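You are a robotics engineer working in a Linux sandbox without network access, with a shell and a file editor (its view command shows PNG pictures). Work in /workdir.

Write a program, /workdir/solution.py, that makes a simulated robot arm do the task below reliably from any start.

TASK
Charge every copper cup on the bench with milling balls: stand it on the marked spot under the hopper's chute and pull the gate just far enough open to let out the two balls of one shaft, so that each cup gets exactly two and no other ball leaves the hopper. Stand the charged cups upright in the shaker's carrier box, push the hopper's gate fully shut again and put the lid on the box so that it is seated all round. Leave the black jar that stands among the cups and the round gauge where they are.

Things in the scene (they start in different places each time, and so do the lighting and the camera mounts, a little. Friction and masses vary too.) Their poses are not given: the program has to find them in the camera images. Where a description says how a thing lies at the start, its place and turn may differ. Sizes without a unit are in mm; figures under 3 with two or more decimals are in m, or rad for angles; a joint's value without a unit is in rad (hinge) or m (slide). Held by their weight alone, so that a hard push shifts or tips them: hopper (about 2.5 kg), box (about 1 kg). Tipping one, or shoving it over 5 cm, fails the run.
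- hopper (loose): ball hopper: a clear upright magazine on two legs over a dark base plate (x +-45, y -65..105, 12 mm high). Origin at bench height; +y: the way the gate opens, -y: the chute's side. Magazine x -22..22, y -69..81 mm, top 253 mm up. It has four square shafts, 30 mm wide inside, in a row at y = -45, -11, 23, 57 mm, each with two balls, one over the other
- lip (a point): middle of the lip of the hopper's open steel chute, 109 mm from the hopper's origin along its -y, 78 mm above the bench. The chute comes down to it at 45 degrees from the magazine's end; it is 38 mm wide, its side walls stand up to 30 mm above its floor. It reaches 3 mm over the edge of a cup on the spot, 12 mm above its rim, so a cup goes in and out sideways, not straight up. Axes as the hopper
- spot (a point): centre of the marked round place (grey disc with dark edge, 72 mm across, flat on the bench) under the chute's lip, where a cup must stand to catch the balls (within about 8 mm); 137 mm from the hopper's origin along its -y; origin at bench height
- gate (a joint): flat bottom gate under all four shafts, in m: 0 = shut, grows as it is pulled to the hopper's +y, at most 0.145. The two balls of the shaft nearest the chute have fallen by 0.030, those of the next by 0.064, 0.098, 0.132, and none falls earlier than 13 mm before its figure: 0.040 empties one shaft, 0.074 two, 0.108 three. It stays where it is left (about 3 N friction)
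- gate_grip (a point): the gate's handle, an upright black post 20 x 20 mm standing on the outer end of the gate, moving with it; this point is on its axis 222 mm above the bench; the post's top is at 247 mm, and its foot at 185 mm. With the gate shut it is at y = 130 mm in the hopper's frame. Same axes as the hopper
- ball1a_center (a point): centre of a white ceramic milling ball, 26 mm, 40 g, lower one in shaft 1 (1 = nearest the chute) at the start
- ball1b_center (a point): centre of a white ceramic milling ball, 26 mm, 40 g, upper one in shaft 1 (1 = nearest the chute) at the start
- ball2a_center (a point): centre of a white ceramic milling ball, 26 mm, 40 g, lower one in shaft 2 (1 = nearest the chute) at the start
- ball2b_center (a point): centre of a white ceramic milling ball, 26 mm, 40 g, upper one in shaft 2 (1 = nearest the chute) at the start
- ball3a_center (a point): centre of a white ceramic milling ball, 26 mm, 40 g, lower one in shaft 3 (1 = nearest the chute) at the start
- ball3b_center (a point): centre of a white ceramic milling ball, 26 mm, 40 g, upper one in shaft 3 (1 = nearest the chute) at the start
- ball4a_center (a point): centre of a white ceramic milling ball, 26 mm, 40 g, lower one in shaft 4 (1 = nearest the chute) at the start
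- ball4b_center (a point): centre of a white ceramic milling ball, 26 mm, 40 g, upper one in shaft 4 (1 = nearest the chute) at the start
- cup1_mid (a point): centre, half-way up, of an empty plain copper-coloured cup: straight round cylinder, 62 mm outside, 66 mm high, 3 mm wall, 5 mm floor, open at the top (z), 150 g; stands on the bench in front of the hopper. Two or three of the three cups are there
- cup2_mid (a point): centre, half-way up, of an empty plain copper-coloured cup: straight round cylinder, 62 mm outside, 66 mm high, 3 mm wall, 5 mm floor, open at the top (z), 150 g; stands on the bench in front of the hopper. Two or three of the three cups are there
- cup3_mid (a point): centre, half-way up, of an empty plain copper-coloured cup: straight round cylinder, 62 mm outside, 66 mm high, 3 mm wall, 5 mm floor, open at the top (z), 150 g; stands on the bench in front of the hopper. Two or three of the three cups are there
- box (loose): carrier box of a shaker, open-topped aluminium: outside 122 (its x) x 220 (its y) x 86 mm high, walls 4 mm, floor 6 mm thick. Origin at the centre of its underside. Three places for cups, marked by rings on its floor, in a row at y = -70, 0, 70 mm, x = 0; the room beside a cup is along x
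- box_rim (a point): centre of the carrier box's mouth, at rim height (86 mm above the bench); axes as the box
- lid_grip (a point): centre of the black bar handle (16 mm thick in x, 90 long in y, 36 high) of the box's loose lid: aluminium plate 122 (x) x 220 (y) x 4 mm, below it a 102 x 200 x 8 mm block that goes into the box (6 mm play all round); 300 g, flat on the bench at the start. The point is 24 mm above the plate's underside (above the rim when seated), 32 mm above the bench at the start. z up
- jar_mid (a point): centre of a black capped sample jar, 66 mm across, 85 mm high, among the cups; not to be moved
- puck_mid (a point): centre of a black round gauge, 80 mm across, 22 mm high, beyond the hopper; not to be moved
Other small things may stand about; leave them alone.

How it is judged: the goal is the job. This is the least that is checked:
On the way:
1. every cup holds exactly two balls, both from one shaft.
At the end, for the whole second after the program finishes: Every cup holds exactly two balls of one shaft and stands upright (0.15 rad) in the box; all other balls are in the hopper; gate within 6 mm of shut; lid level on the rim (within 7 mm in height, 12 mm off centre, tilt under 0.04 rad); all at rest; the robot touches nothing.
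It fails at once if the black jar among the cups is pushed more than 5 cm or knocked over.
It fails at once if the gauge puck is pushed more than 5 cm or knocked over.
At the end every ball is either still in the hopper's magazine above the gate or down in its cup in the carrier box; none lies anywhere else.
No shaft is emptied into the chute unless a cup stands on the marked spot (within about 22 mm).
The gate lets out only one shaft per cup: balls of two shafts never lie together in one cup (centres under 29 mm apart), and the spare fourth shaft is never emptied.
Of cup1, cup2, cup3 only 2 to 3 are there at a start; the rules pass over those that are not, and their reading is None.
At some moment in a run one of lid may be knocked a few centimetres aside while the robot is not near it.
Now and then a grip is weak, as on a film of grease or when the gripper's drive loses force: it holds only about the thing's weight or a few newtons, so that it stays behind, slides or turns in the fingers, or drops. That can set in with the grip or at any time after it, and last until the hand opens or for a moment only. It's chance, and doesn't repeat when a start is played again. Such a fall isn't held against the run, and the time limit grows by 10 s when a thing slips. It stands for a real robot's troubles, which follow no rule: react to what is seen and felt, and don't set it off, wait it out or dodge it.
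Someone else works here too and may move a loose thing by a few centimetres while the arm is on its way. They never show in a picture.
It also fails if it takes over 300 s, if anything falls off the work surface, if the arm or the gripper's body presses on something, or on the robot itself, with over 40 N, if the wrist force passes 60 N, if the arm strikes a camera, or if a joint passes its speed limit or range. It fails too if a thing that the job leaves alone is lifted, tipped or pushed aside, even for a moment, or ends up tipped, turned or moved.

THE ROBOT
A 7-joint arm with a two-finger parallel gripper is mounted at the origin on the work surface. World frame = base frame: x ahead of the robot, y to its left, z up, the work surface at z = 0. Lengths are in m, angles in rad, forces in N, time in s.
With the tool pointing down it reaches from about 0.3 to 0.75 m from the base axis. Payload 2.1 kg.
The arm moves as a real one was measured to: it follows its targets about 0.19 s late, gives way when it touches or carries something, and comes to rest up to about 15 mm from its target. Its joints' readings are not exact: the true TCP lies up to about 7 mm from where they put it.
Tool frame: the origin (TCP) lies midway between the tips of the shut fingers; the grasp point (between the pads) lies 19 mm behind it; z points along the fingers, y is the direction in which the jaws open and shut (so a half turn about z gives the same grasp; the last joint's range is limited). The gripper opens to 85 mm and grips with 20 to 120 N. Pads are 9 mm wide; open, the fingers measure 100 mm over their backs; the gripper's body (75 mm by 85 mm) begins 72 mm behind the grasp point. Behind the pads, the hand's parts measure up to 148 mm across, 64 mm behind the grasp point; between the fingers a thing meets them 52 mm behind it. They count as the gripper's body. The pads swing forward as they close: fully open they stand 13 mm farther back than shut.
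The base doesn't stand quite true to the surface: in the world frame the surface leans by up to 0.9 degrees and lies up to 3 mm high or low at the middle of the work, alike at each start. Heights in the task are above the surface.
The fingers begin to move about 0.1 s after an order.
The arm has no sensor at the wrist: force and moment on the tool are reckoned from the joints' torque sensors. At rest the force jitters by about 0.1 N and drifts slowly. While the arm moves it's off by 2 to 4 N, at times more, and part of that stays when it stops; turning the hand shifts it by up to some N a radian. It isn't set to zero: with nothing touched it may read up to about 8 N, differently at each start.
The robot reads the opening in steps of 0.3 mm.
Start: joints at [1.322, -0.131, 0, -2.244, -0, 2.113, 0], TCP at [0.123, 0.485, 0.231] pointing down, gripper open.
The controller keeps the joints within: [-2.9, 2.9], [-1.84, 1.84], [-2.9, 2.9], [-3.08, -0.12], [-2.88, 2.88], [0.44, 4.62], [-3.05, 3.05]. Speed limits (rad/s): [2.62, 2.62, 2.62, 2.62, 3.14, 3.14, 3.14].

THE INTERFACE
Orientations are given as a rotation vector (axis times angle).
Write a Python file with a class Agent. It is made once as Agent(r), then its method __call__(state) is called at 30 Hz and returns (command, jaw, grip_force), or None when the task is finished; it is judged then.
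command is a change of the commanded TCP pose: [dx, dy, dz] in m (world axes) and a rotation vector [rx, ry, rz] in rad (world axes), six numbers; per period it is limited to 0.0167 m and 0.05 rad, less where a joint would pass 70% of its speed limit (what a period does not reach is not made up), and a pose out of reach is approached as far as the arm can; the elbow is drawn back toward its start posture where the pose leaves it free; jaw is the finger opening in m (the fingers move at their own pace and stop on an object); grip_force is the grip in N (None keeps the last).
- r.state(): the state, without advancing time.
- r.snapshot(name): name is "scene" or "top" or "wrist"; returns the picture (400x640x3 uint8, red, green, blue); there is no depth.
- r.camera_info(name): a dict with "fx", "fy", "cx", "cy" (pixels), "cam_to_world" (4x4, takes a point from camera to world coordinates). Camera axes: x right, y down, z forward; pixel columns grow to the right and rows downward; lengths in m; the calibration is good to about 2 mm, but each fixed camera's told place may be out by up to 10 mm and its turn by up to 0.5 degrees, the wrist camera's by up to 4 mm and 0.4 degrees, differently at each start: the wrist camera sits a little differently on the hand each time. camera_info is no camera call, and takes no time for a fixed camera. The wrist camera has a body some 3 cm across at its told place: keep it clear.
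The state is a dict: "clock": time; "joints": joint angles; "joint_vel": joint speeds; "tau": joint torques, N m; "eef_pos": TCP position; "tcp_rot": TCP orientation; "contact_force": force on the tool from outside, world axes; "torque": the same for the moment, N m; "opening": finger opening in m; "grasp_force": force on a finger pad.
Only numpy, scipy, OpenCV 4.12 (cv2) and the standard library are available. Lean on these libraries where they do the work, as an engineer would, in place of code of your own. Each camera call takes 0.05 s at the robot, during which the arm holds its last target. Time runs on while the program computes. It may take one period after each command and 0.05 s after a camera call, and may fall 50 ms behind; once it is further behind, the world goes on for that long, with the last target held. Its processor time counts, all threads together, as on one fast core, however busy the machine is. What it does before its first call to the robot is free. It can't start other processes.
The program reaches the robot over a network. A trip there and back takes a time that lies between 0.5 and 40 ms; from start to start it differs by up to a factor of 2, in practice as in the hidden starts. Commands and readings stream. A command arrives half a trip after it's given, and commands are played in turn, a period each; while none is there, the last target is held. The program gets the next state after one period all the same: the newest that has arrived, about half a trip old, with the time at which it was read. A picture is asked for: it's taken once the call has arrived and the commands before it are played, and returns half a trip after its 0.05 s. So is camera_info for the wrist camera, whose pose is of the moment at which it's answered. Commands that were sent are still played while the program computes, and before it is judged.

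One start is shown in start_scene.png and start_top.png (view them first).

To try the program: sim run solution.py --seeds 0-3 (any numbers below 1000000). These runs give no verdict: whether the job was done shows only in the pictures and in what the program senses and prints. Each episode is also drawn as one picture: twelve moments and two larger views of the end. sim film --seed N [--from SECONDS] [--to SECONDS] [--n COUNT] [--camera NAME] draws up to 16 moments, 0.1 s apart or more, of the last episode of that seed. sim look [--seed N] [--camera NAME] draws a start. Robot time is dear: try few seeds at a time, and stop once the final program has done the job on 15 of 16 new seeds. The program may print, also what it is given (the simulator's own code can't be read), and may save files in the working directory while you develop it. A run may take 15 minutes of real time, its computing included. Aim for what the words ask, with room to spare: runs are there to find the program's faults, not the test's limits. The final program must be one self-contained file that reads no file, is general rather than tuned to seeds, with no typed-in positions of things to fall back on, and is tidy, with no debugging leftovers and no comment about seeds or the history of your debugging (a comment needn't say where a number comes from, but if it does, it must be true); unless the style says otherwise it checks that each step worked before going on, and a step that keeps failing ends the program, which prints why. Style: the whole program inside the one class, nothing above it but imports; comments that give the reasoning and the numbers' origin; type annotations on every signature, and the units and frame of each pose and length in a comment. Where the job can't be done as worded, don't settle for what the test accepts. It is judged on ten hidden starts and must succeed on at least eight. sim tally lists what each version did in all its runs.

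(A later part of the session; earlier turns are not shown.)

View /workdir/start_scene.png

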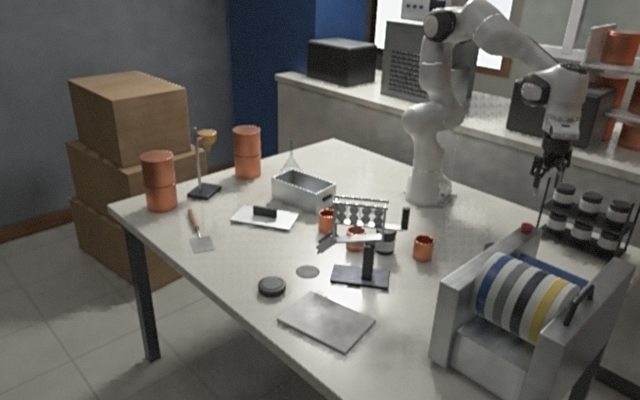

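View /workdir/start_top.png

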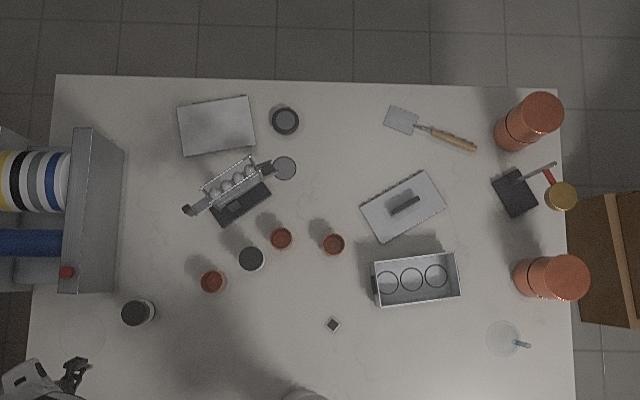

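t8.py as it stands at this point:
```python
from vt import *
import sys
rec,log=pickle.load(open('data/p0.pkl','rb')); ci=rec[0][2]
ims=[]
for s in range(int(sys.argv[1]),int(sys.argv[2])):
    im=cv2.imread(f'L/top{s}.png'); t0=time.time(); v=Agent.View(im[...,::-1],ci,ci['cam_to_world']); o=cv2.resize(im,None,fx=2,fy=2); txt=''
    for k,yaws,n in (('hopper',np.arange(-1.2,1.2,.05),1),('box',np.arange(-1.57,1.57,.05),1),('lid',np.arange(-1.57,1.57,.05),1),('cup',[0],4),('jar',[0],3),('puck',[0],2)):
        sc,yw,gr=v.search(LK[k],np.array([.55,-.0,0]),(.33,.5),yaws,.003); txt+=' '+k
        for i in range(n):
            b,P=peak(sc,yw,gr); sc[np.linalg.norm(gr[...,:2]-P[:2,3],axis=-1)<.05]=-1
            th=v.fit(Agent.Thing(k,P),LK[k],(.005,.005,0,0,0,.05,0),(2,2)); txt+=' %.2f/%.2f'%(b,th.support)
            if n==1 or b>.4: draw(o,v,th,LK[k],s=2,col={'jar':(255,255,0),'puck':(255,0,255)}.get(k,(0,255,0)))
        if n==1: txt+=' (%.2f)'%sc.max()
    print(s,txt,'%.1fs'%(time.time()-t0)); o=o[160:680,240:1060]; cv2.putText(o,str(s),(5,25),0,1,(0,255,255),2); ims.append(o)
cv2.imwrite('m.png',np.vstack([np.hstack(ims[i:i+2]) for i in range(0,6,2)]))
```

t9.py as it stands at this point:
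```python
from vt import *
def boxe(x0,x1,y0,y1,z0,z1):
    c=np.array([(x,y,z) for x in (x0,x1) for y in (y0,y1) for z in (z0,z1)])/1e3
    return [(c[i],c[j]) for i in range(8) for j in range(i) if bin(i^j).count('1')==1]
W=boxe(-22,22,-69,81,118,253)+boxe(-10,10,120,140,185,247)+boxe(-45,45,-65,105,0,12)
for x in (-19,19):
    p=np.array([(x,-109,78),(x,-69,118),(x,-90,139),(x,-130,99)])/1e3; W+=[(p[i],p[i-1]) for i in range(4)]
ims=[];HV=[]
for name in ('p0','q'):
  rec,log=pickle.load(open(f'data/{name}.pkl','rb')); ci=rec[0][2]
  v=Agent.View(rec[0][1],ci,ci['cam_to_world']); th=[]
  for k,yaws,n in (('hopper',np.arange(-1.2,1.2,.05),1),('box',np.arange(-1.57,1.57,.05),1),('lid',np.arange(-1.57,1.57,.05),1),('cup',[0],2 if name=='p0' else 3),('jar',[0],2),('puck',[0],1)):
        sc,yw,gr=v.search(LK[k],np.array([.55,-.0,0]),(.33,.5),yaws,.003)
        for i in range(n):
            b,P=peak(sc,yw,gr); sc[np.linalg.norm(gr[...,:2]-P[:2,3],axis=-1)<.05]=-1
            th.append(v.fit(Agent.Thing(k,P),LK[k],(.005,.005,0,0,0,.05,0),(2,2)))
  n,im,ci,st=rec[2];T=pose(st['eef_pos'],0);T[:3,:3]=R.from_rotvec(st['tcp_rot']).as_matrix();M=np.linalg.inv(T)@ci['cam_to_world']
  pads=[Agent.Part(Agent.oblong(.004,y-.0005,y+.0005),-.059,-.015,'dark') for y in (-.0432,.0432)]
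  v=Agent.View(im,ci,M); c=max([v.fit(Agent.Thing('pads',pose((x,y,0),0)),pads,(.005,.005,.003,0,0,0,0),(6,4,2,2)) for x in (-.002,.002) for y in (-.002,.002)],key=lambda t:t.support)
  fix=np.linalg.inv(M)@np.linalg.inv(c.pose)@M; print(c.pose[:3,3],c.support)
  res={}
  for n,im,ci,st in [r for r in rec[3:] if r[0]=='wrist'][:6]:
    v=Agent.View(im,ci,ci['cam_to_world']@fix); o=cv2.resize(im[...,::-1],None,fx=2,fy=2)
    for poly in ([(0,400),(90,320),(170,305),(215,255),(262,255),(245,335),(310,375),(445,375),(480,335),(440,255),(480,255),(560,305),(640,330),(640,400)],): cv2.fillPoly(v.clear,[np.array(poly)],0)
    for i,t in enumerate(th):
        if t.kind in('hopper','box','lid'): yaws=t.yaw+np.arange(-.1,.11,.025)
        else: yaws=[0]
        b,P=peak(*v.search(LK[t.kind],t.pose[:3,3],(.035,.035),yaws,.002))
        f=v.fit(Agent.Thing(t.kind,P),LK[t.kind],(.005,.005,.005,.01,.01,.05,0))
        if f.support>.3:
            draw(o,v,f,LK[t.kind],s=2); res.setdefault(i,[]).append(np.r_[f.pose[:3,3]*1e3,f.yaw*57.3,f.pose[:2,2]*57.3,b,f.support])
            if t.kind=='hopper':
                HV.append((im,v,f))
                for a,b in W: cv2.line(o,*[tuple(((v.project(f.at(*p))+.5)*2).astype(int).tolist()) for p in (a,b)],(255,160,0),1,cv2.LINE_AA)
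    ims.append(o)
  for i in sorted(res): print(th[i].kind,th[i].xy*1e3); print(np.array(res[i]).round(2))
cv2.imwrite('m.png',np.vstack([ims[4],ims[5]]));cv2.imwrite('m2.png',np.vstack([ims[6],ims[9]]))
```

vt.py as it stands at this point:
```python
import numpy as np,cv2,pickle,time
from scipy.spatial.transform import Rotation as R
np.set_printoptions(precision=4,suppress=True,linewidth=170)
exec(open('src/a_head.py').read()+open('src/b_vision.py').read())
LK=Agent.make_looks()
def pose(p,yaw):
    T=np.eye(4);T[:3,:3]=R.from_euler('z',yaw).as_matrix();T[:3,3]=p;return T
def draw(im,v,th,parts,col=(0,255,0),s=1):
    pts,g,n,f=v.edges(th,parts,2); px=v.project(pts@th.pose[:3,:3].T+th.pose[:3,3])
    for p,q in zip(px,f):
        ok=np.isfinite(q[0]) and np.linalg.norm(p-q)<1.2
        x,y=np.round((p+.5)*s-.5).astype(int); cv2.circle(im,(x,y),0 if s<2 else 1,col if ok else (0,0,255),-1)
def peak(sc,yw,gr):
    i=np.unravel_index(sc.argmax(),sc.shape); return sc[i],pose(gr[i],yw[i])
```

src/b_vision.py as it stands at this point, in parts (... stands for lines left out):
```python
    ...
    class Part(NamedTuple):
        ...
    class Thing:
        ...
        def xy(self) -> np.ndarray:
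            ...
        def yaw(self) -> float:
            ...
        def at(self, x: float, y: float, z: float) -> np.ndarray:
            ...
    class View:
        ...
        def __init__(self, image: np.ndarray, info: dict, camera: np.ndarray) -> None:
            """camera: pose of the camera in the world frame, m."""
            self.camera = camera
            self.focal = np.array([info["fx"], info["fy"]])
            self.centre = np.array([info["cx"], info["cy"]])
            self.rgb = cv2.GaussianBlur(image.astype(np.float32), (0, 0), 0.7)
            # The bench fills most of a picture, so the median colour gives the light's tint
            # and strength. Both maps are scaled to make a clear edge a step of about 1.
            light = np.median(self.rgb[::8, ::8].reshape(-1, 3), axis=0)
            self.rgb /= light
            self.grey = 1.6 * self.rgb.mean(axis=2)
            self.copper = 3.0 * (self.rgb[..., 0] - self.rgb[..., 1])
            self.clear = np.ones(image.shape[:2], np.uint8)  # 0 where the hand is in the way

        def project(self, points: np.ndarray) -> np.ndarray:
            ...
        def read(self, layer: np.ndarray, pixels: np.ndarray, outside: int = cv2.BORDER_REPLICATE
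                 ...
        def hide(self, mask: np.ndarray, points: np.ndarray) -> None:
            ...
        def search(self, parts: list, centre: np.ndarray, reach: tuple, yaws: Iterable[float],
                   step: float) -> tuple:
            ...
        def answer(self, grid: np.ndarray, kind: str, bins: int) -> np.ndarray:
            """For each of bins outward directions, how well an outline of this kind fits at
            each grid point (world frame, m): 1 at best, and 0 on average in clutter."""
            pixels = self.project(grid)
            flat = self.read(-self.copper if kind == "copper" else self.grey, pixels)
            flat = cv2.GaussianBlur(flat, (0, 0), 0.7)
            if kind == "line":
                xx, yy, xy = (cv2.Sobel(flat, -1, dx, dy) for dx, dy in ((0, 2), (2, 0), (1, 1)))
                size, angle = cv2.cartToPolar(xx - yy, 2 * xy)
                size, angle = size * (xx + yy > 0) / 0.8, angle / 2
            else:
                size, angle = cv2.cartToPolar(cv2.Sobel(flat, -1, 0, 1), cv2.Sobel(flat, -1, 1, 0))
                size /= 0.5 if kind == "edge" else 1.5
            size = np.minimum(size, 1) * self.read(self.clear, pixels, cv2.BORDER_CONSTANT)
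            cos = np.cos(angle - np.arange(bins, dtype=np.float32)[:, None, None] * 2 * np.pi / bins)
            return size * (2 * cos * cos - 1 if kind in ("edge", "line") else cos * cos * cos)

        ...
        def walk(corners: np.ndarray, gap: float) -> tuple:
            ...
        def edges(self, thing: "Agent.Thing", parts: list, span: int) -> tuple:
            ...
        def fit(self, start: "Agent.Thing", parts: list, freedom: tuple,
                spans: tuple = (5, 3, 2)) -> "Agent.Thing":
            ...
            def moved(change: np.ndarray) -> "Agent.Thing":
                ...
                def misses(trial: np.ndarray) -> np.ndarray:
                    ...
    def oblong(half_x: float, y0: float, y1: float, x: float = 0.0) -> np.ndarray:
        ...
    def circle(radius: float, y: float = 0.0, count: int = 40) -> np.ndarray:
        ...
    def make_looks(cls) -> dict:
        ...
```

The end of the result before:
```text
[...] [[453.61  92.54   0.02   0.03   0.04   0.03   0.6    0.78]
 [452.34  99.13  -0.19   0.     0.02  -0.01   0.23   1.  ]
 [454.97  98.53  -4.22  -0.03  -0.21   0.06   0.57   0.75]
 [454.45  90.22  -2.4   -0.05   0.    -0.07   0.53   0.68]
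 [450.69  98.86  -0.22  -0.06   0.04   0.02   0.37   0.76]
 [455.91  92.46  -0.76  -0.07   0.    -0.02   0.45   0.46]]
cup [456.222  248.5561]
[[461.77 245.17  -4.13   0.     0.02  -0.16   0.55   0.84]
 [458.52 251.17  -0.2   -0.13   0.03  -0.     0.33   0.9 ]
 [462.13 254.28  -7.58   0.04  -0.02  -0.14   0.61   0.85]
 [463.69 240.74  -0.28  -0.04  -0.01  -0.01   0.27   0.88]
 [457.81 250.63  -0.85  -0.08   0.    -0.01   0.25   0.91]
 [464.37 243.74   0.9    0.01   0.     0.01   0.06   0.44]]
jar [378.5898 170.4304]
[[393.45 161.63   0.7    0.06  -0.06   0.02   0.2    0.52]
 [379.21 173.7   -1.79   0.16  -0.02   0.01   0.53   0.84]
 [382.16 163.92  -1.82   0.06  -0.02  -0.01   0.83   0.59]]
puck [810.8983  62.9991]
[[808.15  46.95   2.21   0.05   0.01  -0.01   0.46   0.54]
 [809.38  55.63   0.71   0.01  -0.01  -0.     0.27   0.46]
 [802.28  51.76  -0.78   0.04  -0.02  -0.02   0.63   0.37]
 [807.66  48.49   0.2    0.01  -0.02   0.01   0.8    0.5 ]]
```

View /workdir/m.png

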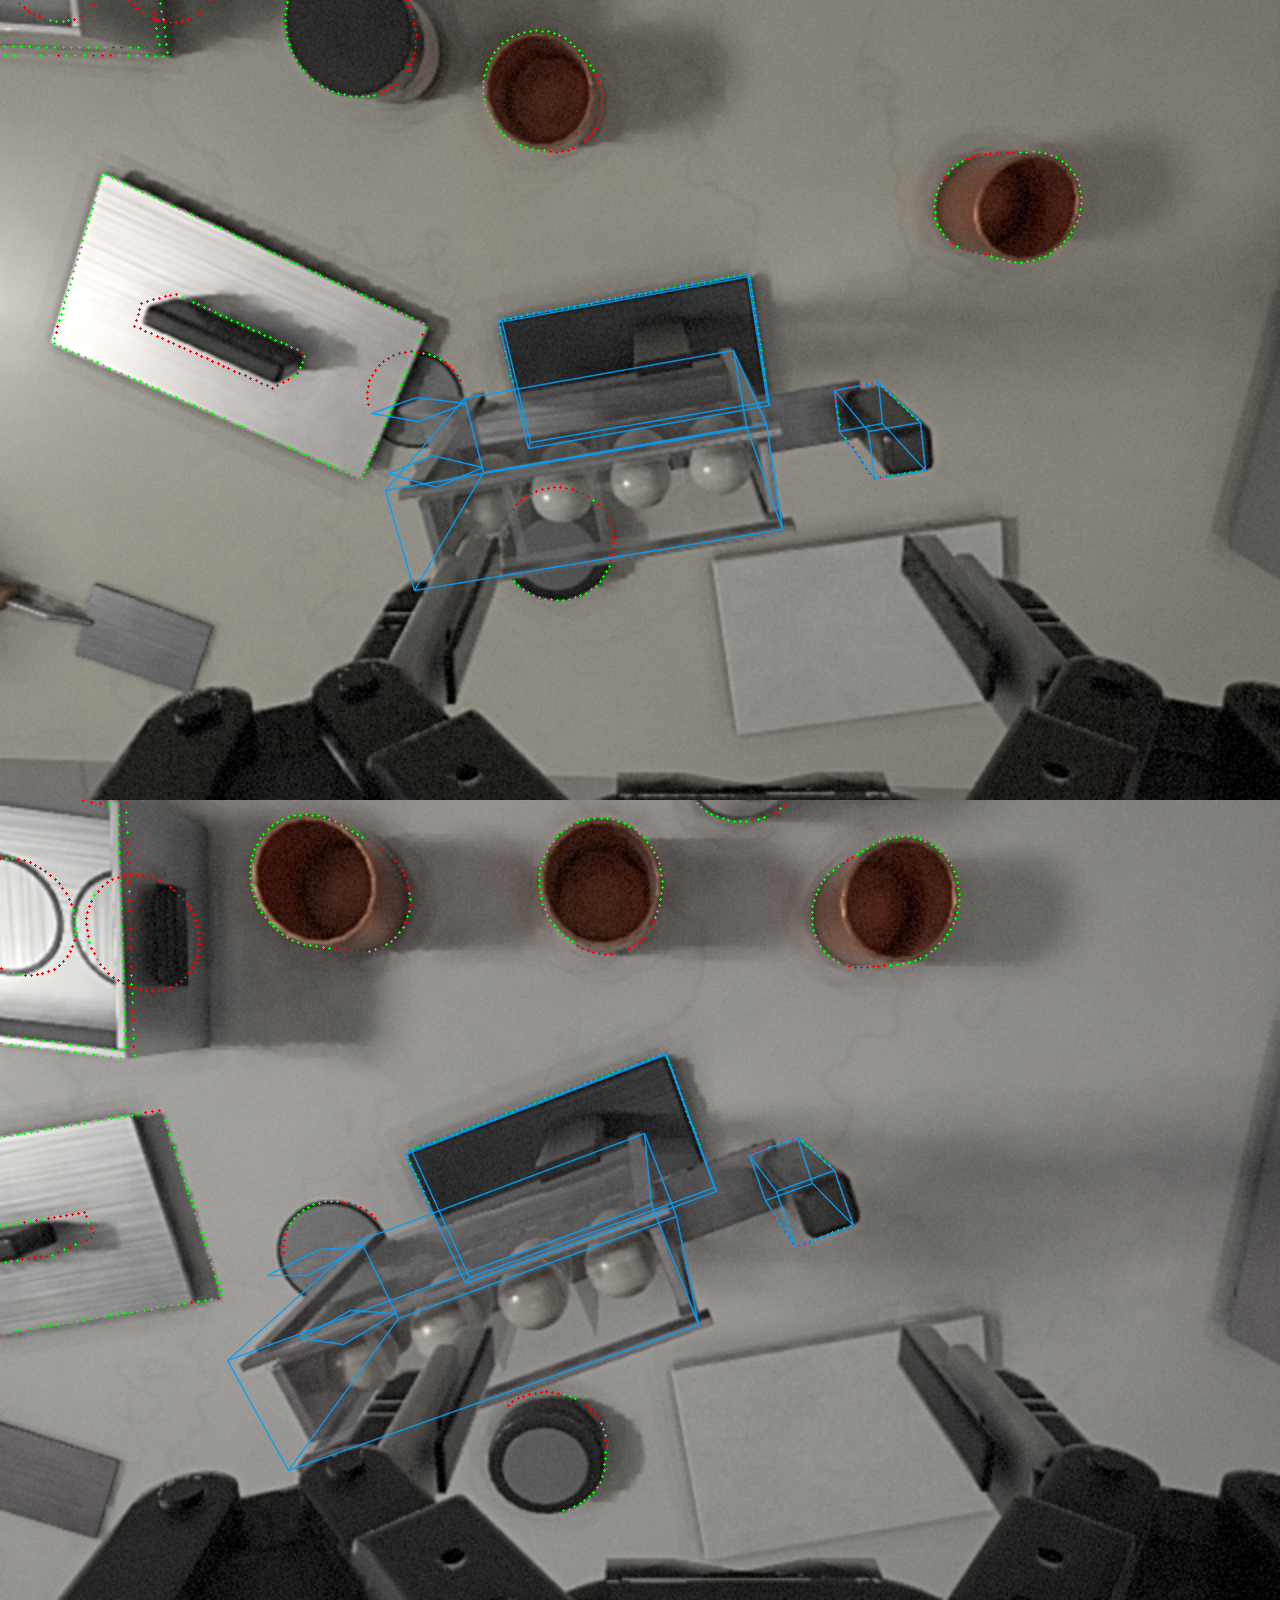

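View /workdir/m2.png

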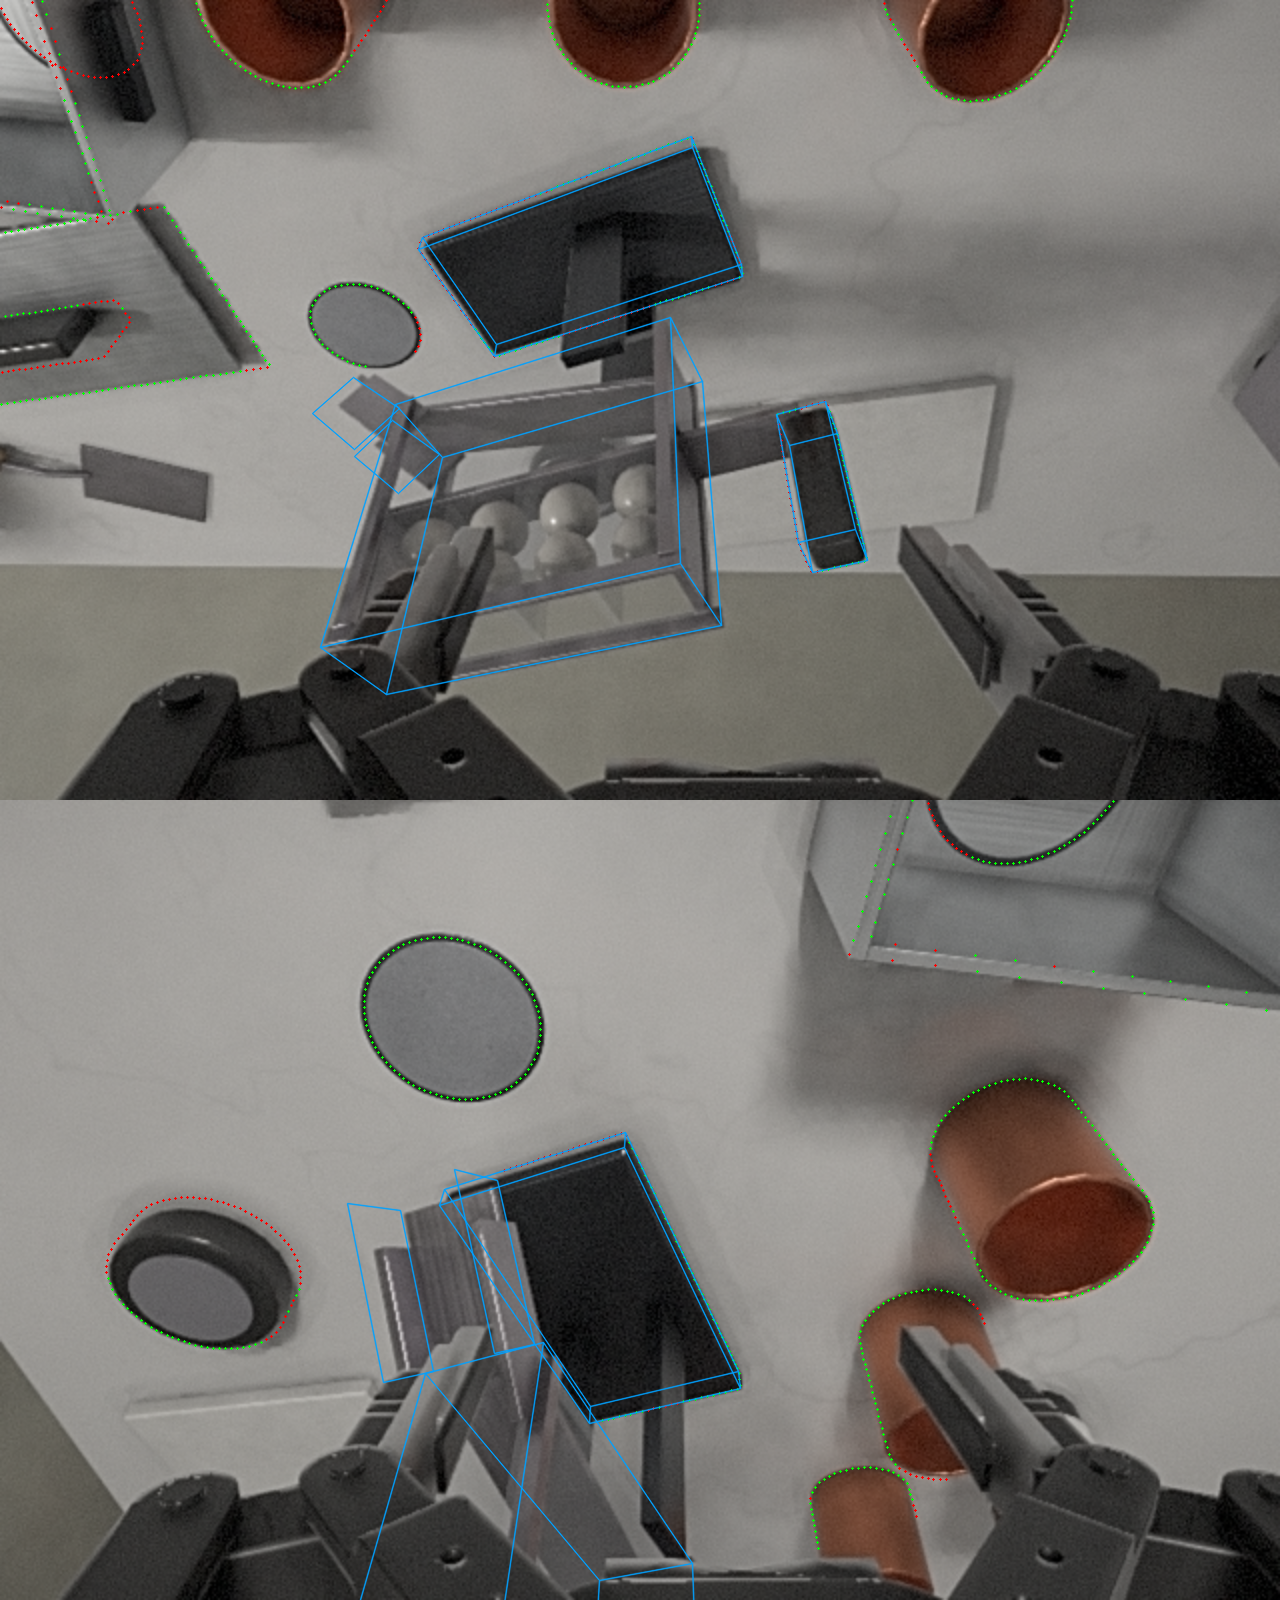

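```bash
cd /workdir; cat >> t9.py <<'E'
P=Agent.Part;ob=Agent.oblong;ci_=Agent.circle
def cost(items,parts,fr=(.01,.01,.01,.015,.015,.05,0)):
    c=0;n=0;o=[]
    for v,f in items:
        g=v.fit(f,parts,fr,(4,3,2)); pts,_,nn,fd=v.edges(g,parts,3); px=v.project(pts@g.pose[:3,:3].T+g.pose[:3,3])
        r=np.nan_to_num(np.abs(((px-fd)*nn).sum(1)),nan=1.5); c+=np.minimum(r,1.5).sum(); n+=len(r); o.append(g)
    return c/n,o
def opt(items,mk,x):
    x=np.array(x,float); b,o=cost(items,mk(x/1e3))
    for st in (2,1,1,.5):
        for i in range(len(x)):
            for s in (st,-st):
                y=x.copy();y[i]+=s; c,oo=cost(items,mk(y/1e3))
                if c<b: b,x,o=c,y,oo; items=[(v,g) for (v,_),g in zip(items,oo)]; break
    print(x,b); 
    for g in o: print(np.r_[g.pose[:3,3]*1e3,g.yaw*57.3,g.pose[:2,2]*57.3,g.support].round(2))
    return items
H=LK['hopper']
mk=lambda x:[P(ob(x[0],.13-x[0],.13+x[0]),x[1],x[2],'dark',True)]+H[1:4]+[P(ob(x[3],.02-x[4],.02+x[4]),x[5],x[6],'dark'),P(ci_(x[7],-.137),0,0,'line')]
it=opt([(v,f) for im,v,f in HV],mk,[9,187,246,44,84,1,11,35])
for k,mk,x in (('lid',lambda x:[P(ob(x[0],-x[1],x[1]),x[2],x[3],'dark'),P(ob(.061,-.11,.11),x[4],x[4],'edge')],[7,43,15,49,12]),
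  ('box',lambda x:[P(ob(.061-x[0],-.11+x[0],.11-x[0]),.086,.086,'edge'),P(ob(.057,-.106,.106),.086,.086,'edge')]+[P(ci_(x[1],y),x[2],x[2],'line') for y in (-.07,0,.07)],[0,32,6]),
  ('puck',lambda x:[P(ci_(x[0]),x[1],x[2],'dark')],[39,3,20]),('jar',lambda x:[P(ci_(x[0]),x[1],.085,'dark')],[33,70]),('cup',lambda x:[P(ci_(x[0]),x[1],x[2],'copper')],[31,0,66])):
    print(k); opt([(v,f) for v,f in ALL if f.kind==k and f.support>.45][:12],mk,x)
# rectified side views of the hopper
out=[]
for j,x0 in ((6,-.022),(7,-.022),(6,-.04)):
    v,f=it[j]; y,z=np.meshgrid(np.arange(-150,160,.5),np.arange(270,-10,-.5)); Q=np.stack([y*0+x0*1e3,y,z],-1)/1e3
    o=cv2.remap(HV[j][0][...,::-1].copy(),v.project(Q@f.pose[:3,:3].T+f.pose[:3,3]).astype('f4'),None,cv2.INTER_CUBIC); o=(255*(o/255)**.7).astype('u1')
    for k in range(-140,160,20): cv2.line(o,((k+150)*2,0),((k+150)*2,560),(0,200,200)); cv2.putText(o,str(k),((k+150)*2,10),0,.35,(0,0,255))
    for k in range(0,270,20): cv2.line(o,(0,(270-k)*2),(620,(270-k)*2),(0,200,200)); cv2.putText(o,str(k),(0,(270-k)*2),0,.35,(0,0,255))
    out.append(o)
cv2.imwrite('m.png',np.hstack(out))
E
sed -i 's/ims=\[\];HV=\[\]/ims=[];HV=[];ALL=[]/; s/            draw(o,v,f,LK\[t.kind\],s=2);/            ALL.append((v,f));draw(o,v,f,LK[t.kind],s=2);/; s/^  for i in sorted(res).*//' t9.py; python3 t9.py
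```

View /workdir/m.png

```text
[ 0.002  -0.0009 -0.0009] 0.9274193548387096
[-0.0001  0.0002 -0.0017] 0.9596774193548387
[  8.5 186.5 248.5  44.   84.    1.   10.   34. ] 0.36285280058772384
[606.62  44.28   5.62  11.23  -1.1    1.65   0.75]
[605.6   43.53  -1.    11.34  -0.5    0.73   0.8 ]
[607.23  49.49  -8.71  11.25   0.35   1.26   0.66]
[607.89  52.18  -5.78  11.26   0.05   1.24   0.77]
[605.22  50.47   3.97  11.3   -0.47   0.99   0.85]
[619.71  44.76   5.7   20.36  -0.47   1.08   0.86]
[622.08  52.74  -0.65  20.48  -0.95   0.55   0.86]
[621.47  52.5    0.01  20.49  -0.15   0.97   0.82]
[621.85  42.87   0.09  20.25   0.3    1.7    0.91]
[619.04  53.06  -1.45  20.7    0.29   1.01   0.97]
[621.91  47.3   -1.78  20.34  -0.28   1.11   0.97]
lid
[ 7.  43.  16.5 48.  14. ] 0.37265173050685846
[ 586.15 -199.41    8.84  -25.6    -0.06    1.69    1.  ]
[ 584.99 -198.83    2.01  -25.27    0.5     0.73    0.9 ]
[ 586.99 -194.79   -3.22  -25.54   -0.43    2.61    0.86]
[ 587.96 -190.76   -5.18  -25.37    0.69    0.26    0.88]
[ 585.85 -194.1     3.77  -25.72    0.12    2.04    1.  ]
[ 651.13 -274.15   -0.5     9.1     0.38    0.19    0.81]
[ 650.15 -259.01    2.74    9.52   -0.22    0.59    0.79]
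[ 654.35 -260.26   -1.08   10.01   -0.26    0.25    0.68]
[ 651.94 -273.75    4.79    9.47   -0.07    0.91    0.86]
[ 654.21 -272.44    1.47    9.52   -0.02    0.08    0.77]
box
[ 0.  31.5  6.5] 0.38691645914336603
[ 347.94 -332.58    7.29   -2.76    0.15    0.12    0.93]
[ 349.87 -326.9     3.21   -2.66    0.66    1.21    0.98]
[ 349.65 -322.65   -0.75   -2.83    0.53    0.46    0.89]
[ 362.68 -288.12   -0.2     0.78   -0.35   -0.04    0.53]
[ 466.87 -242.14   -0.86   -7.2     0.07    0.58    0.51]
[ 464.94 -248.03    5.37   -7.24    0.13    1.37    0.91]
[ 465.21 -238.94    5.51   -6.91    0.72    0.47    0.99]
[ 464.63 -242.8     4.55   -7.27    0.3     0.95    0.92]
puck
[38.5  1.5 20.5] 0.48332408855514986
[811.11  47.69  -0.31  -0.26  -0.06   0.09   0.95]
[806.04  57.09   1.91   0.01  -0.55   0.08   0.48]
[812.44  51.87  -5.46   0.     0.16   0.37   0.97]
jar
[32.  74.5] 0.4966721942814589
[409.75 -88.5    0.69  -0.29   0.05  -0.27   0.9 ]
[283.92 425.66  -3.22  -0.1    0.04  -0.05   0.69]
[408.02 -84.9    5.71   0.03  -0.01   0.06   1.  ]
[409.96 -82.29  -0.29   0.07   0.     0.03   0.72]
[411.   -76.76  -3.8    0.12   0.02   0.06   0.77]
[406.74 -82.99  -3.22   0.02  -0.02  -0.18   0.95]
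[394.32 161.41   0.99   0.07  -0.06   0.01   0.48]
[380.95 175.36  -4.87  -0.05   0.23   0.03   0.97]
[382.24 165.64  -2.46  -0.06   0.04  -0.12   0.7 ]
cup
[31.   2.5 70.5] 0.45231684087842977
[435.42  10.66  -1.15   0.05   0.02   0.14   0.59]
[497.65 293.54 -16.    -0.17  -0.86  -0.06   0.93]
[434.7   10.86  -5.65  -0.21   0.06  -0.25   0.65]
[498.94 302.3  -31.09  -0.19  -0.25  -0.3    1.  ]
[439.15  22.89 -23.19   0.2   -0.    -0.32   0.86]
[436.5   23.05 -17.68   0.22   0.35  -0.34   0.94]
[434.73  16.17  -3.61  -0.59   0.1    0.34   0.71]
[494.09 300.82 -17.7   -0.17  -0.38  -0.42   0.91]
[450.87 -54.24  -7.73  -0.23   0.55   1.05   0.75]
[452.92  92.18  -4.46   0.17   0.65   0.36   0.79]
[460.17 247.4  -15.82  -0.2    0.58   0.2    0.92]
[452.26 -44.31  -5.39  -0.66   0.85   0.56   0.93]
```

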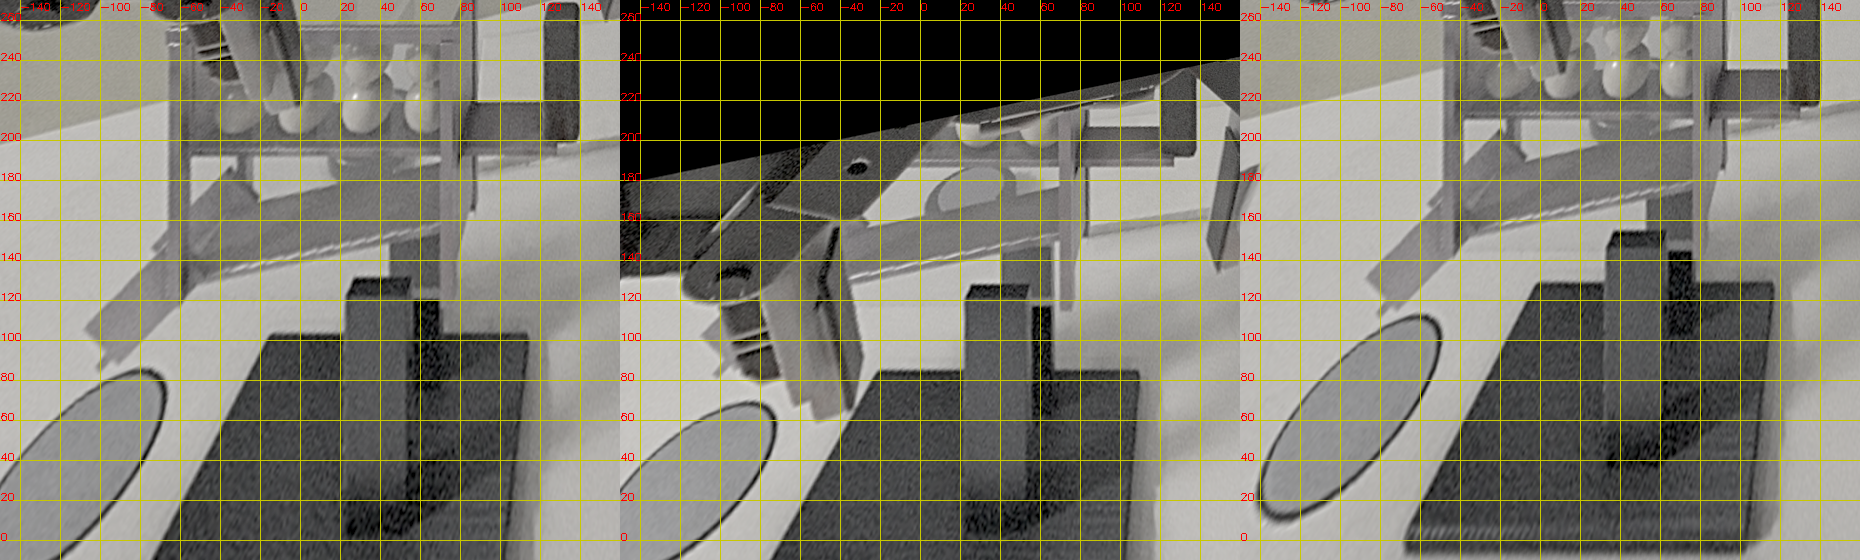

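```bash
cd /workdir; python3 - <<'E'
s=open('src/b_vision.py').read()
s=s.replace('''            self.rgb = cv2.GaussianBlur(image.astype(np.float32), (0, 0), 0.7)
''','''            self.rgb = cv2.GaussianBlur(image.astype(np.float32) ** GAM, (0, 0), 0.7)
''')
s=s.replace('''            flat = cv2.GaussianBlur(flat, (0, 0), 0.7)
''','''            darkest = cv2.erode(flat, np.ones((5, 5), np.uint8))
            flat = cv2.GaussianBlur(flat, (0, 0), 0.7)
''').replace('''            size = np.minimum(size, 1) * self''','''            if kind == "dark":
                size = np.minimum(size, 1) * np.clip(DK - 2.5 * darkest, 0, 1)
            size = np.minimum(size, 1) * self''')
open('src/b_vision.py','w').write(s)
E
sed -i 's/^LK=/import os;GAM=float(os.environ.get("GAM",1));DK=float(os.environ.get("DK",2.6))\nLK=/' vt.py
for g in 1.6 2.2; do (GAM=$g python3 t9.py | grep -A0 '\] 0\.[0-9]\{6\}' > g$g.txt) & done; python3 t8.py 0 50 > a.txt & python3 t8.py 50 100 > b.txt; wait; tail g*.txt; cat a.txt b.txt | sed 's/\/0\.[0-9]*//g; s/\/1.00//g'
```

```text
==> g1.6.txt <==
--
[ 5.  44.  16.5 49.  12.5] 0.456682686354226
--
[ 0.  31.5  6.5] 0.4241777652138786
--
[39.   2.5 19. ] 0.4511155211080333
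--
[32.  74.5] 0.507313182368439
--
[29.   4.5 70.5] 0.591145053302018

==> g2.2.txt <==
--
[ 7.  43.5 16.  47.5 14. ] 0.37954561689960964
--
[ 0.5 31.5  6.5] 0.42421463284743494
--
[38.5  4.5 21.5] 0.4543301145748318
--
[32.  74.5] 0.523547384911364
--
[31.  0. 68.] 0.663875249387916
0  hopper 0.43 (0.23) box 0.83 (0.53) lid 0.81 (0.66) cup 0.67 0.50 0.09 0.08 jar 0.96 0.93 0.54 puck 0.93 0.61 2.0s
1  hopper 0.41 (0.24) box 0.71 (0.54) lid 0.72 (0.66) cup 0.82 0.78 0.11 0.10 jar 0.96 0.80 0.67 puck 0.97 0.44 0.9s
2  hopper 0.45 (0.23) box 0.67 (0.54) lid 0.70 (0.61) cup 0.55 0.51 0.08 0.08 jar 0.97 0.94 0.60 puck 0.97 0.51 1.4s
3  hopper 0.48 (0.24) box 0.70 (0.51) lid 0.76 (0.66) cup 0.68 0.67 0.54 0.10 jar 0.97 0.95 0.55 puck 0.98 0.48 1.0s
4  hopper 0.46 (0.23) box 0.75 (0.52) lid 0.84 (0.70) cup 0.63 0.62 0.56 0.11 jar 0.96 0.96 0.70 puck 0.97 0.52 0.9s
5  hopper 0.47 (0.23) box 0.77 (0.60) lid 0.77 (0.65) cup 0.68 0.68 0.12 0.09 jar 0.97 0.92 0.54 puck 0.71 0.53 1.1s
6  hopper 0.36 (0.21) box 0.74 (0.54) lid 0.69 (0.67) cup 0.51 0.37 0.08 0.07 jar 0.97 0.77 0.50 puck 0.63 0.59 1.0s
7  hopper 0.49 (0.29) box 0.76 (0.53) lid 0.79 (0.67) cup 0.47 0.37 0.09 0.07 jar 0.96 0.95 0.72 puck 0.97 0.57 0.8s
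8  hopper 0.43 (0.26) box 0.76 (0.53) lid 0.69 (0.67) cup 0.57 0.54 0.42 0.09 jar 0.98 0.95 0.61 puck 0.96 0.55 1.0s
9  hopper 0.48 (0.24) box 0.80 (0.57) lid 0.80 (0.70) cup 0.64 0.56 0.51 0.12 jar 0.96 0.95 0.64 puck 0.86 0.45 1.0s
10  hopper 0.34 (0.21) box 0.70 (0.46) lid 0.74 (0.70) cup 0.57 0.51 0.48 0.12 jar 0.95 0.66 0.43 puck 0.90 0.47 0.9s
11  hopper 0.45 (0.26) box 0.74 (0.61) lid 0.85 (0.62) cup 0.57 0.56 0.10 0.09 jar 0.97 0.96 0.68 puck 0.97 0.52 0.9s
12  hopper 0.44 (0.24) box 0.81 (0.52) lid 0.79 (0.68) cup 0.72 0.68 0.67 0.10 jar 0.95 0.95 0.55 puck 0.87 0.61 0.9s
13  hopper 0.39 (0.25) box 0.78 (0.47) lid 0.68 (0.67) cup 0.60 0.59 0.49 0.10 jar 0.90 0.87 0.47 puck 0.72 0.44 1.0s
14  hopper 0.47 (0.29) box 0.77 (0.54) lid 0.81 (0.68) cup 0.64 0.58 0.53 0.09 jar 0.99 0.96 0.63 puck 0.91 0.50 1.1s
15  hopper 0.38 (0.21) box 0.78 (0.54) lid 0.71 (0.68) cup 0.62 0.49 0.44 0.09 jar 0.88 0.43 0.33 puck 0.47 0.46 1.0s
16  hopper 0.38 (0.26) box 0.81 (0.51) lid 0.73 (0.65) cup 0.79 0.72 0.61 0.10 jar 0.97 0.96 0.74 puck 0.97 0.57 0.8s
17  hopper 0.40 (0.19) box 0.73 (0.55) lid 0.74 (0.66) cup 0.33 0.30 0.25 0.07 jar 0.92 0.81 0.59 puck 0.72 0.52 0.8s
18  hopper 0.45 (0.27) box 0.75 (0.51) lid 0.68 (0.67) cup 0.71 0.59 0.10 0.08 jar 0.98 0.95 0.60 puck 0.94 0.46 0.9s
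19  hopper 0.38 (0.21) box 0.75 (0.53) lid 0.78 (0.64) cup 0.51 0.43 0.26 0.10 jar 0.90 0.79 0.53 puck 0.89 0.46 0.9s
20  hopper 0.44 (0.24) box 0.71 (0.56) lid 0.76 (0.70) cup 0.61 0.45 0.06 0.05 jar 0.97 0.96 0.62 puck 0.97 0.56 0.9s
21  hopper 0.39 (0.19) box 0.83 (0.59) lid 0.70 (0.68) cup 0.58 0.55 0.47 0.09 jar 0.92 0.91 0.50 puck 0.57 0.49 0.9s
22  hopper 0.38 (0.22) box 0.81 (0.53) lid 0.87 (0.65) cup 0.55 0.54 0.51 0.09 jar 0.96 0.94 0.66 puck 0.91 0.57 1.0s
23  hopper 0.42 (0.22) box 0.69 (0.53) lid 0.79 (0.71) cup 0.68 0.67 0.61 0.09 jar 0.97 0.96 0.59 puck 0.97 0.54 0.9s
24  hopper 0.46 (0.22) box 0.76 (0.53) lid 0.78 (0.67) cup 0.49 0.36 0.09 0.07 jar 0.98 0.82 0.51 puck 0.97 0.55 0.9s
25  hopper 0.31 (0.24) box 0.78 (0.44) lid 0.69 (0.62) cup 0.48 0.45 0.40 0.11 jar 0.75 0.38 0.30 puck 0.46 0.41 0.9s
26  hopper 0.40 (0.23) box 0.64 (0.51) lid 0.64 (0.59) cup 0.55 0.53 0.46 0.10 jar 0.97 0.96 0.55 puck 0.90 0.48 0.9s
27  hopper 0.44 (0.26) box 0.80 (0.48) lid 0.72 (0.69) cup 0.66 0.56 0.56 0.08 jar 0.95 0.94 0.54 puck 0.98 0.51 0.9s
28  hopper 0.46 (0.22) box 0.72 (0.54) lid 0.77 (0.68) cup 0.59 0.54 0.50 0.06 jar 0.96 0.96 0.61 puck 0.94 0.53 0.8s
29  hopper 0.50 (0.22) box 0.75 (0.51) lid 0.74 (0.60) cup 0.55 0.55 0.50 0.09 jar 0.97 0.94 0.72 puck 0.97 0.52 0.9s
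30  hopper 0.33 (0.23) box 0.81 (0.53) lid 0.70 (0.65) cup 0.63 0.34 0.11 0.10 jar 0.82 0.72 0.40 puck 0.62 0.49 1.1s
31  hopper 0.44 (0.22) box 0.72 (0.56) lid 0.72 (0.65) cup 0.61 0.60 0.50 0.08 jar 0.97 0.95 0.66 puck 0.93 0.51 0.8s
32  hopper 0.48 (0.29) box 0.74 (0.60) lid 0.83 (0.65) cup 0.57 0.55 0.07 0.07 jar 0.97 0.80 0.56 puck 0.97 0.56 0.9s
33  hopper 0.47 (0.22) box 0.80 (0.53) lid 0.73 (0.60) cup 0.58 0.54 0.53 0.10 jar 0.96 0.95 0.70 puck 0.97 0.64 1.0s
34  hopper 0.32 (0.19) box 0.71 (0.55) lid 0.71 (0.70) cup 0.34 0.31 0.26 0.09 jar 0.92 0.59 0.54 puck 0.63 0.51 0.9s
35  hopper 0.38 (0.18) box 0.65 (0.43) lid 0.63 (0.51) cup 0.46 0.39 0.38 0.07 jar 0.86 0.74 0.41 puck 0.47 0.43 0.9s
36  hopper 0.37 (0.22) box 0.74 (0.53) lid 0.67 (0.65) cup 0.45 0.38 0.27 0.09 jar 0.97 0.69 0.59 puck 0.90 0.54 1.0s
37  hopper 0.43 (0.26) box 0.75 (0.51) lid 0.84 (0.65) cup 0.65 0.51 0.45 0.08 jar 0.96 0.94 0.65 puck 0.90 0.55 0.9s
38  hopper 0.43 (0.22) box 0.78 (0.57) lid 0.73 (0.66) cup 0.50 0.40 0.39 0.10 jar 0.90 0.79 0.55 puck 0.57 0.47 1.0s
39  hopper 0.45 (0.23) box 0.77 (0.60) lid 0.85 (0.71) cup 0.62 0.58 0.55 0.10 jar 0.96 0.96 0.60 puck 0.87 0.51 0.9s
40  hopper 0.44 (0.23) box 0.74 (0.51) lid 0.72 (0.68) cup 0.54 0.52 0.07 0.05 jar 0.93 0.82 0.51 puck 0.89 0.49 0.9s
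41  hopper 0.40 (0.20) box 0.76 (0.53) lid 0.81 (0.61) cup 0.46 0.37 0.08 0.06 jar 0.96 0.95 0.64 puck 0.64 0.45 1.0s
42  hopper 0.29 (0.20) box 0.78 (0.56) lid 0.69 (0.68) cup 0.43 0.42 0.37 0.11 jar 0.90 0.68 0.46 puck 0.61 0.46 0.9s
43  hopper 0.42 (0.24) box 0.68 (0.54) lid 0.76 (0.55) cup 0.58 0.47 0.10 0.09 jar 0.96 0.96 0.67 puck 0.98 0.62 0.9s
44  hopper 0.47 (0.23) box 0.77 (0.55) lid 0.70 (0.69) cup 0.58 0.55 0.09 0.09 jar 0.96 0.94 0.64 puck 0.94 0.50 0.9s
45  hopper 0.48 (0.20) box 0.79 (0.52) lid 0.65 (0.65) cup 0.58 0.57 0.07 0.06 jar 0.98 0.96 0.70 puck 0.91 0.57 0.9s
46  hopper 0.44 (0.21) box 0.70 (0.51) lid 0.72 (0.64) cup 0.63 0.55 0.09 0.09 jar 0.96 0.94 0.50 puck 0.94 0.50 1.0s
47  hopper 0.45 (0.21) box 0.77 (0.53) lid 0.77 (0.64) cup 0.63 0.57 0.46 0.11 jar 0.97 0.95 0.64 puck 0.94 0.57 0.9s
48  hopper 0.47 (0.21) box 0.71 (0.50) lid 0.68 (0.64) cup 0.65 0.61 0.56 0.06 jar 0.98 0.95 0.59 puck 0.95 0.55 0.9s
49  hopper 0.43 (0.24) box 0.74 (0.46) lid 0.64 (0.62) cup 0.47 0.46 0.43 0.10 jar 0.95 0.92 0.48 puck 0.65 0.49 1.0s
50  hopper 0.48 (0.25) box 0.72 (0.52) lid 0.71 (0.64) cup 0.70 0.63 0.61 0.07 jar 0.96 0.91 0.62 puck 0.97 0.63 2.0s
51  hopper 0.43 (0.22) box 0.75 (0.55) lid 0.70 (0.68) cup 0.59 0.53 0.07 0.04 jar 0.95 0.90 0.60 puck 0.95 0.56 0.9s
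52  hopper 0.51 (0.25) box 0.71 (0.47) lid 0.72 (0.67) cup 0.57 0.45 0.06 0.06 jar 0.95 0.88 0.54 puck 0.96 0.52 1.4s
53  hopper 0.53 (0.23) box 0.67 (0.56) lid 0.79 (0.56) cup 0.82 0.61 0.52 0.10 jar 0.97 0.90 0.62 puck 0.97 0.58 1.0s
54  hopper 0.35 (0.18) box 0.69 (0.50) lid 0.68 (0.64) cup 0.33 0.33 0.04 0.04 jar 0.95 0.49 0.48 puck 0.57 0.46 0.9s
55  hopper 0.29 (0.25) box 0.78 (0.49) lid 0.71 (0.70) cup 0.88 0.78 0.10 0.08 jar 0.99 0.95 0.64 puck 0.97 0.52 1.0s
56  hopper 0.45 (0.23) box 0.64 (0.47) lid 0.70 (0.59) cup 0.61 0.48 0.42 0.12 jar 0.96 0.87 0.52 puck 0.92 0.49 1.5s
57  hopper 0.46 (0.24) box 0.82 (0.50) lid 0.71 (0.65) cup 0.60 0.46 0.44 0.09 jar 0.97 0.96 0.57 puck 0.98 0.53 0.9s
58  hopper 0.39 (0.20) box 0.75 (0.53) lid 0.67 (0.65) cup 0.55 0.54 0.49 0.08 jar 0.89 0.73 0.34 puck 0.48 0.31 1.5s
59  hopper 0.49 (0.22) box 0.71 (0.45) lid 0.72 (0.62) cup 0.56 0.53 0.08 0.07 jar 0.98 0.95 0.53 puck 0.97 0.63 0.9s
60  hopper 0.36 (0.22) box 0.66 (0.56) lid 0.72 (0.65) cup 0.41 0.39 0.08 0.08 jar 0.92 0.85 0.47 puck 0.64 0.46 1.1s
61  hopper 0.46 (0.30) box 0.76 (0.56) lid 0.67 (0.67) cup 0.61 0.58 0.50 0.09 jar 0.98 0.94 0.69 puck 0.98 0.57 0.9s
62  hopper 0.44 (0.20) box 0.74 (0.45) lid 0.72 (0.71) cup 0.63 0.60 0.56 0.08 jar 0.97 0.95 0.67 puck 0.74 0.49 0.9s
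63  hopper 0.46 (0.21) box 0.70 (0.49) lid 0.67 (0.60) cup 0.47 0.44 0.08 0.07 jar 0.94 0.86 0.52 puck 0.75 0.55 0.8s
64  hopper 0.47 (0.25) box 0.79 (0.53) lid 0.70 (0.64) cup 0.73 0.66 0.59 0.11 jar 0.95 0.95 0.59 puck 0.71 0.60 0.9s
65  hopper 0.43 (0.30) box 0.70 (0.53) lid 0.64 (0.63) cup 0.59 0.46 0.08 0.07 jar 0.89 0.86 0.61 puck 0.92 0.62 0.9s
66  hopper 0.49 (0.26) box 0.75 (0.55) lid 0.83 (0.65) cup 0.78 0.66 0.10 0.09 jar 0.98 0.83 0.49 puck 0.96 0.58 0.8s
67  hopper 0.47 (0.27) box 0.81 (0.53) lid 0.86 (0.69) cup 0.63 0.52 0.47 0.10 jar 0.95 0.95 0.61 puck 0.89 0.58 0.9s
68  hopper 0.44 (0.20) box 0.71 (0.55) lid 0.77 (0.62) cup 0.42 0.33 0.33 0.07 jar 0.93 0.78 0.50 puck 0.76 0.48 0.8s
69  hopper 0.26 (0.21) box 0.79 (0.50) lid 0.71 (0.65) cup 0.53 0.40 0.10 0.09 jar 0.92 0.71 0.44 puck 0.58 0.55 0.9s
70  hopper 0.36 (0.18) box 0.78 (0.53) lid 0.70 (0.68) cup 0.52 0.47 0.34 0.09 jar 0.93 0.80 0.46 puck 0.55 0.46 1.0s
71  hopper 0.26 (0.17) box 0.56 (0.44) lid 0.59 (0.52) cup 0.41 0.37 0.32 0.08 jar 0.86 0.84 0.47 puck 0.53 0.40 0.9s
72  hopper 0.37 (0.21) box 0.78 (0.53) lid 0.67 (0.63) cup 0.63 0.58 0.43 0.15 jar 0.94 0.52 0.29 puck 0.61 0.48 0.9s
73  hopper 0.45 (0.28) box 0.76 (0.47) lid 0.67 (0.67) cup 0.60 0.46 0.07 0.05 jar 0.97 0.92 0.59 puck 0.88 0.51 0.8s
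74  hopper 0.48 (0.26) box 0.81 (0.57) lid 0.74 (0.63) cup 0.69 0.61 0.40 0.09 jar 0.97 0.95 0.65 puck 0.97 0.60 0.8s
75  hopper 0.41 (0.30) box 0.79 (0.51) lid 0.73 (0.69) cup 0.65 0.57 0.55 0.11 jar 0.97 0.97 0.62 puck 0.97 0.50 0.8s
76  hopper 0.47 (0.24) box 0.82 (0.55) lid 0.88 (0.64) cup 0.76 0.75 0.65 0.13 jar 0.92 0.87 0.55 puck 0.79 0.53 0.9s
77  hopper 0.46 (0.23) box 0.77 (0.54) lid 0.80 (0.69) cup 0.64 0.52 0.08 0.07 jar 0.97 0.94 0.54 puck 0.96 0.53 1.0s
78  hopper 0.48 (0.24) box 0.76 (0.54) lid 0.83 (0.58) cup 0.67 0.63 0.51 0.10 jar 0.97 0.94 0.65 puck 0.94 0.55 0.9s
79  hopper 0.32 (0.15) box 0.79 (0.50) lid 0.66 (0.60) cup 0.34 0.27 0.24 0.08 jar 0.47 0.46 0.30 puck 0.31 0.31 0.9s
80  hopper 0.42 (0.22) box 0.74 (0.51) lid 0.69 (0.66) cup 0.78 0.71 0.62 0.10 jar 0.95 0.82 0.54 puck 0.96 0.48 1.0s
81  hopper 0.26 (0.21) box 0.83 (0.56) lid 0.69 (0.69) cup 0.46 0.45 0.45 0.10 jar 0.95 0.49 0.40 puck 0.62 0.50 0.9s
82  hopper 0.44 (0.24) box 0.78 (0.54) lid 0.68 (0.67) cup 0.64 0.58 0.56 0.10 jar 0.96 0.95 0.58 puck 0.96 0.51 0.9s
83  hopper 0.45 (0.18) box 0.76 (0.56) lid 0.73 (0.64) cup 0.38 0.37 0.08 0.06 jar 0.96 0.82 0.52 puck 0.63 0.55 0.9s
84  hopper 0.32 (0.21) box 0.70 (0.59) lid 0.75 (0.70) cup 0.66 0.53 0.53 0.12 jar 0.98 0.95 0.58 puck 0.93 0.52 0.9s
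85  hopper 0.40 (0.19) box 0.71 (0.53) lid 0.72 (0.69) cup 0.41 0.40 0.38 0.08 jar 0.97 0.97 0.51 puck 0.63 0.54 1.1s
86  hopper 0.34 (0.20) box 0.75 (0.54) lid 0.68 (0.64) cup 0.44 0.35 0.33 0.10 jar 0.92 0.60 0.50 puck 0.48 0.42 0.9s
87  hopper 0.50 (0.22) box 0.71 (0.56) lid 0.73 (0.67) cup 0.64 0.54 0.42 0.10 jar 0.96 0.80 0.67 puck 0.97 0.52 0.9s
88  hopper 0.44 (0.22) box 0.72 (0.49) lid 0.78 (0.59) cup 0.56 0.54 0.08 0.08 jar 0.97 0.94 0.69 puck 0.97 0.57 1.1s
89  hopper 0.45 (0.22) box 0.79 (0.53) lid 0.72 (0.68) cup 0.69 0.65 0.07 0.06 jar 0.99 0.96 0.67 puck 0.98 0.52 0.9s
90  hopper 0.39 (0.21) box 0.68 (0.44) lid 0.65 (0.64) cup 0.50 0.43 0.38 0.07 jar 0.89 0.66 0.44 puck 0.47 0.42 0.9s
91  hopper 0.57 (0.32) box 0.76 (0.52) lid 0.69 (0.62) cup 0.64 0.52 0.09 0.09 jar 0.98 0.95 0.56 puck 0.98 0.50 0.9s
92  hopper 0.40 (0.22) box 0.80 (0.54) lid 0.70 (0.67) cup 0.47 0.41 0.36 0.07 jar 0.92 0.91 0.61 puck 0.93 0.56 1.0s
93  hopper 0.36 (0.20) box 0.72 (0.46) lid 0.68 (0.61) cup 0.49 0.46 0.40 0.09 jar 0.79 0.67 0.45 puck 0.58 0.40 1.1s
94  hopper 0.38 (0.25) box 0.79 (0.53) lid 0.76 (0.71) cup 0.72 0.63 0.44 0.08 jar 0.96 0.95 0.65 puck 0.95 0.61 0.9s
95  hopper 0.53 (0.24) box 0.77 (0.54) lid 0.68 (0.66) cup 0.66 0.53 0.52 0.07 jar 0.97 0.94 0.58 puck 0.91 0.67 0.9s
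96  hopper 0.42 (0.20) box 0.73 (0.48) lid 0.71 (0.66) cup 0.50 0.41 0.09 0.08 jar 0.93 0.92 0.50 puck 0.76 0.51 0.9s
97  hopper 0.36 (0.26) box 0.74 (0.47) lid 0.71 (0.62) cup 0.37 0.31 0.08 0.07 jar 0.94 0.91 0.60 puck 0.68 0.58 0.9s
98  hopper 0.30 (0.26) box 0.82 (0.53) lid 0.70 (0.62) cup 0.69 0.64 0.12 0.11 jar 0.96 0.60 0.36 puck 0.61 0.43 0.9s
99  hopper 0.43 (0.22) box 0.68 (0.54) lid 0.84 (0.66) cup 0.64 0.49 0.11 0.09 jar 0.96 0.93 0.58 puck 0.98 0.54 0.9s
```

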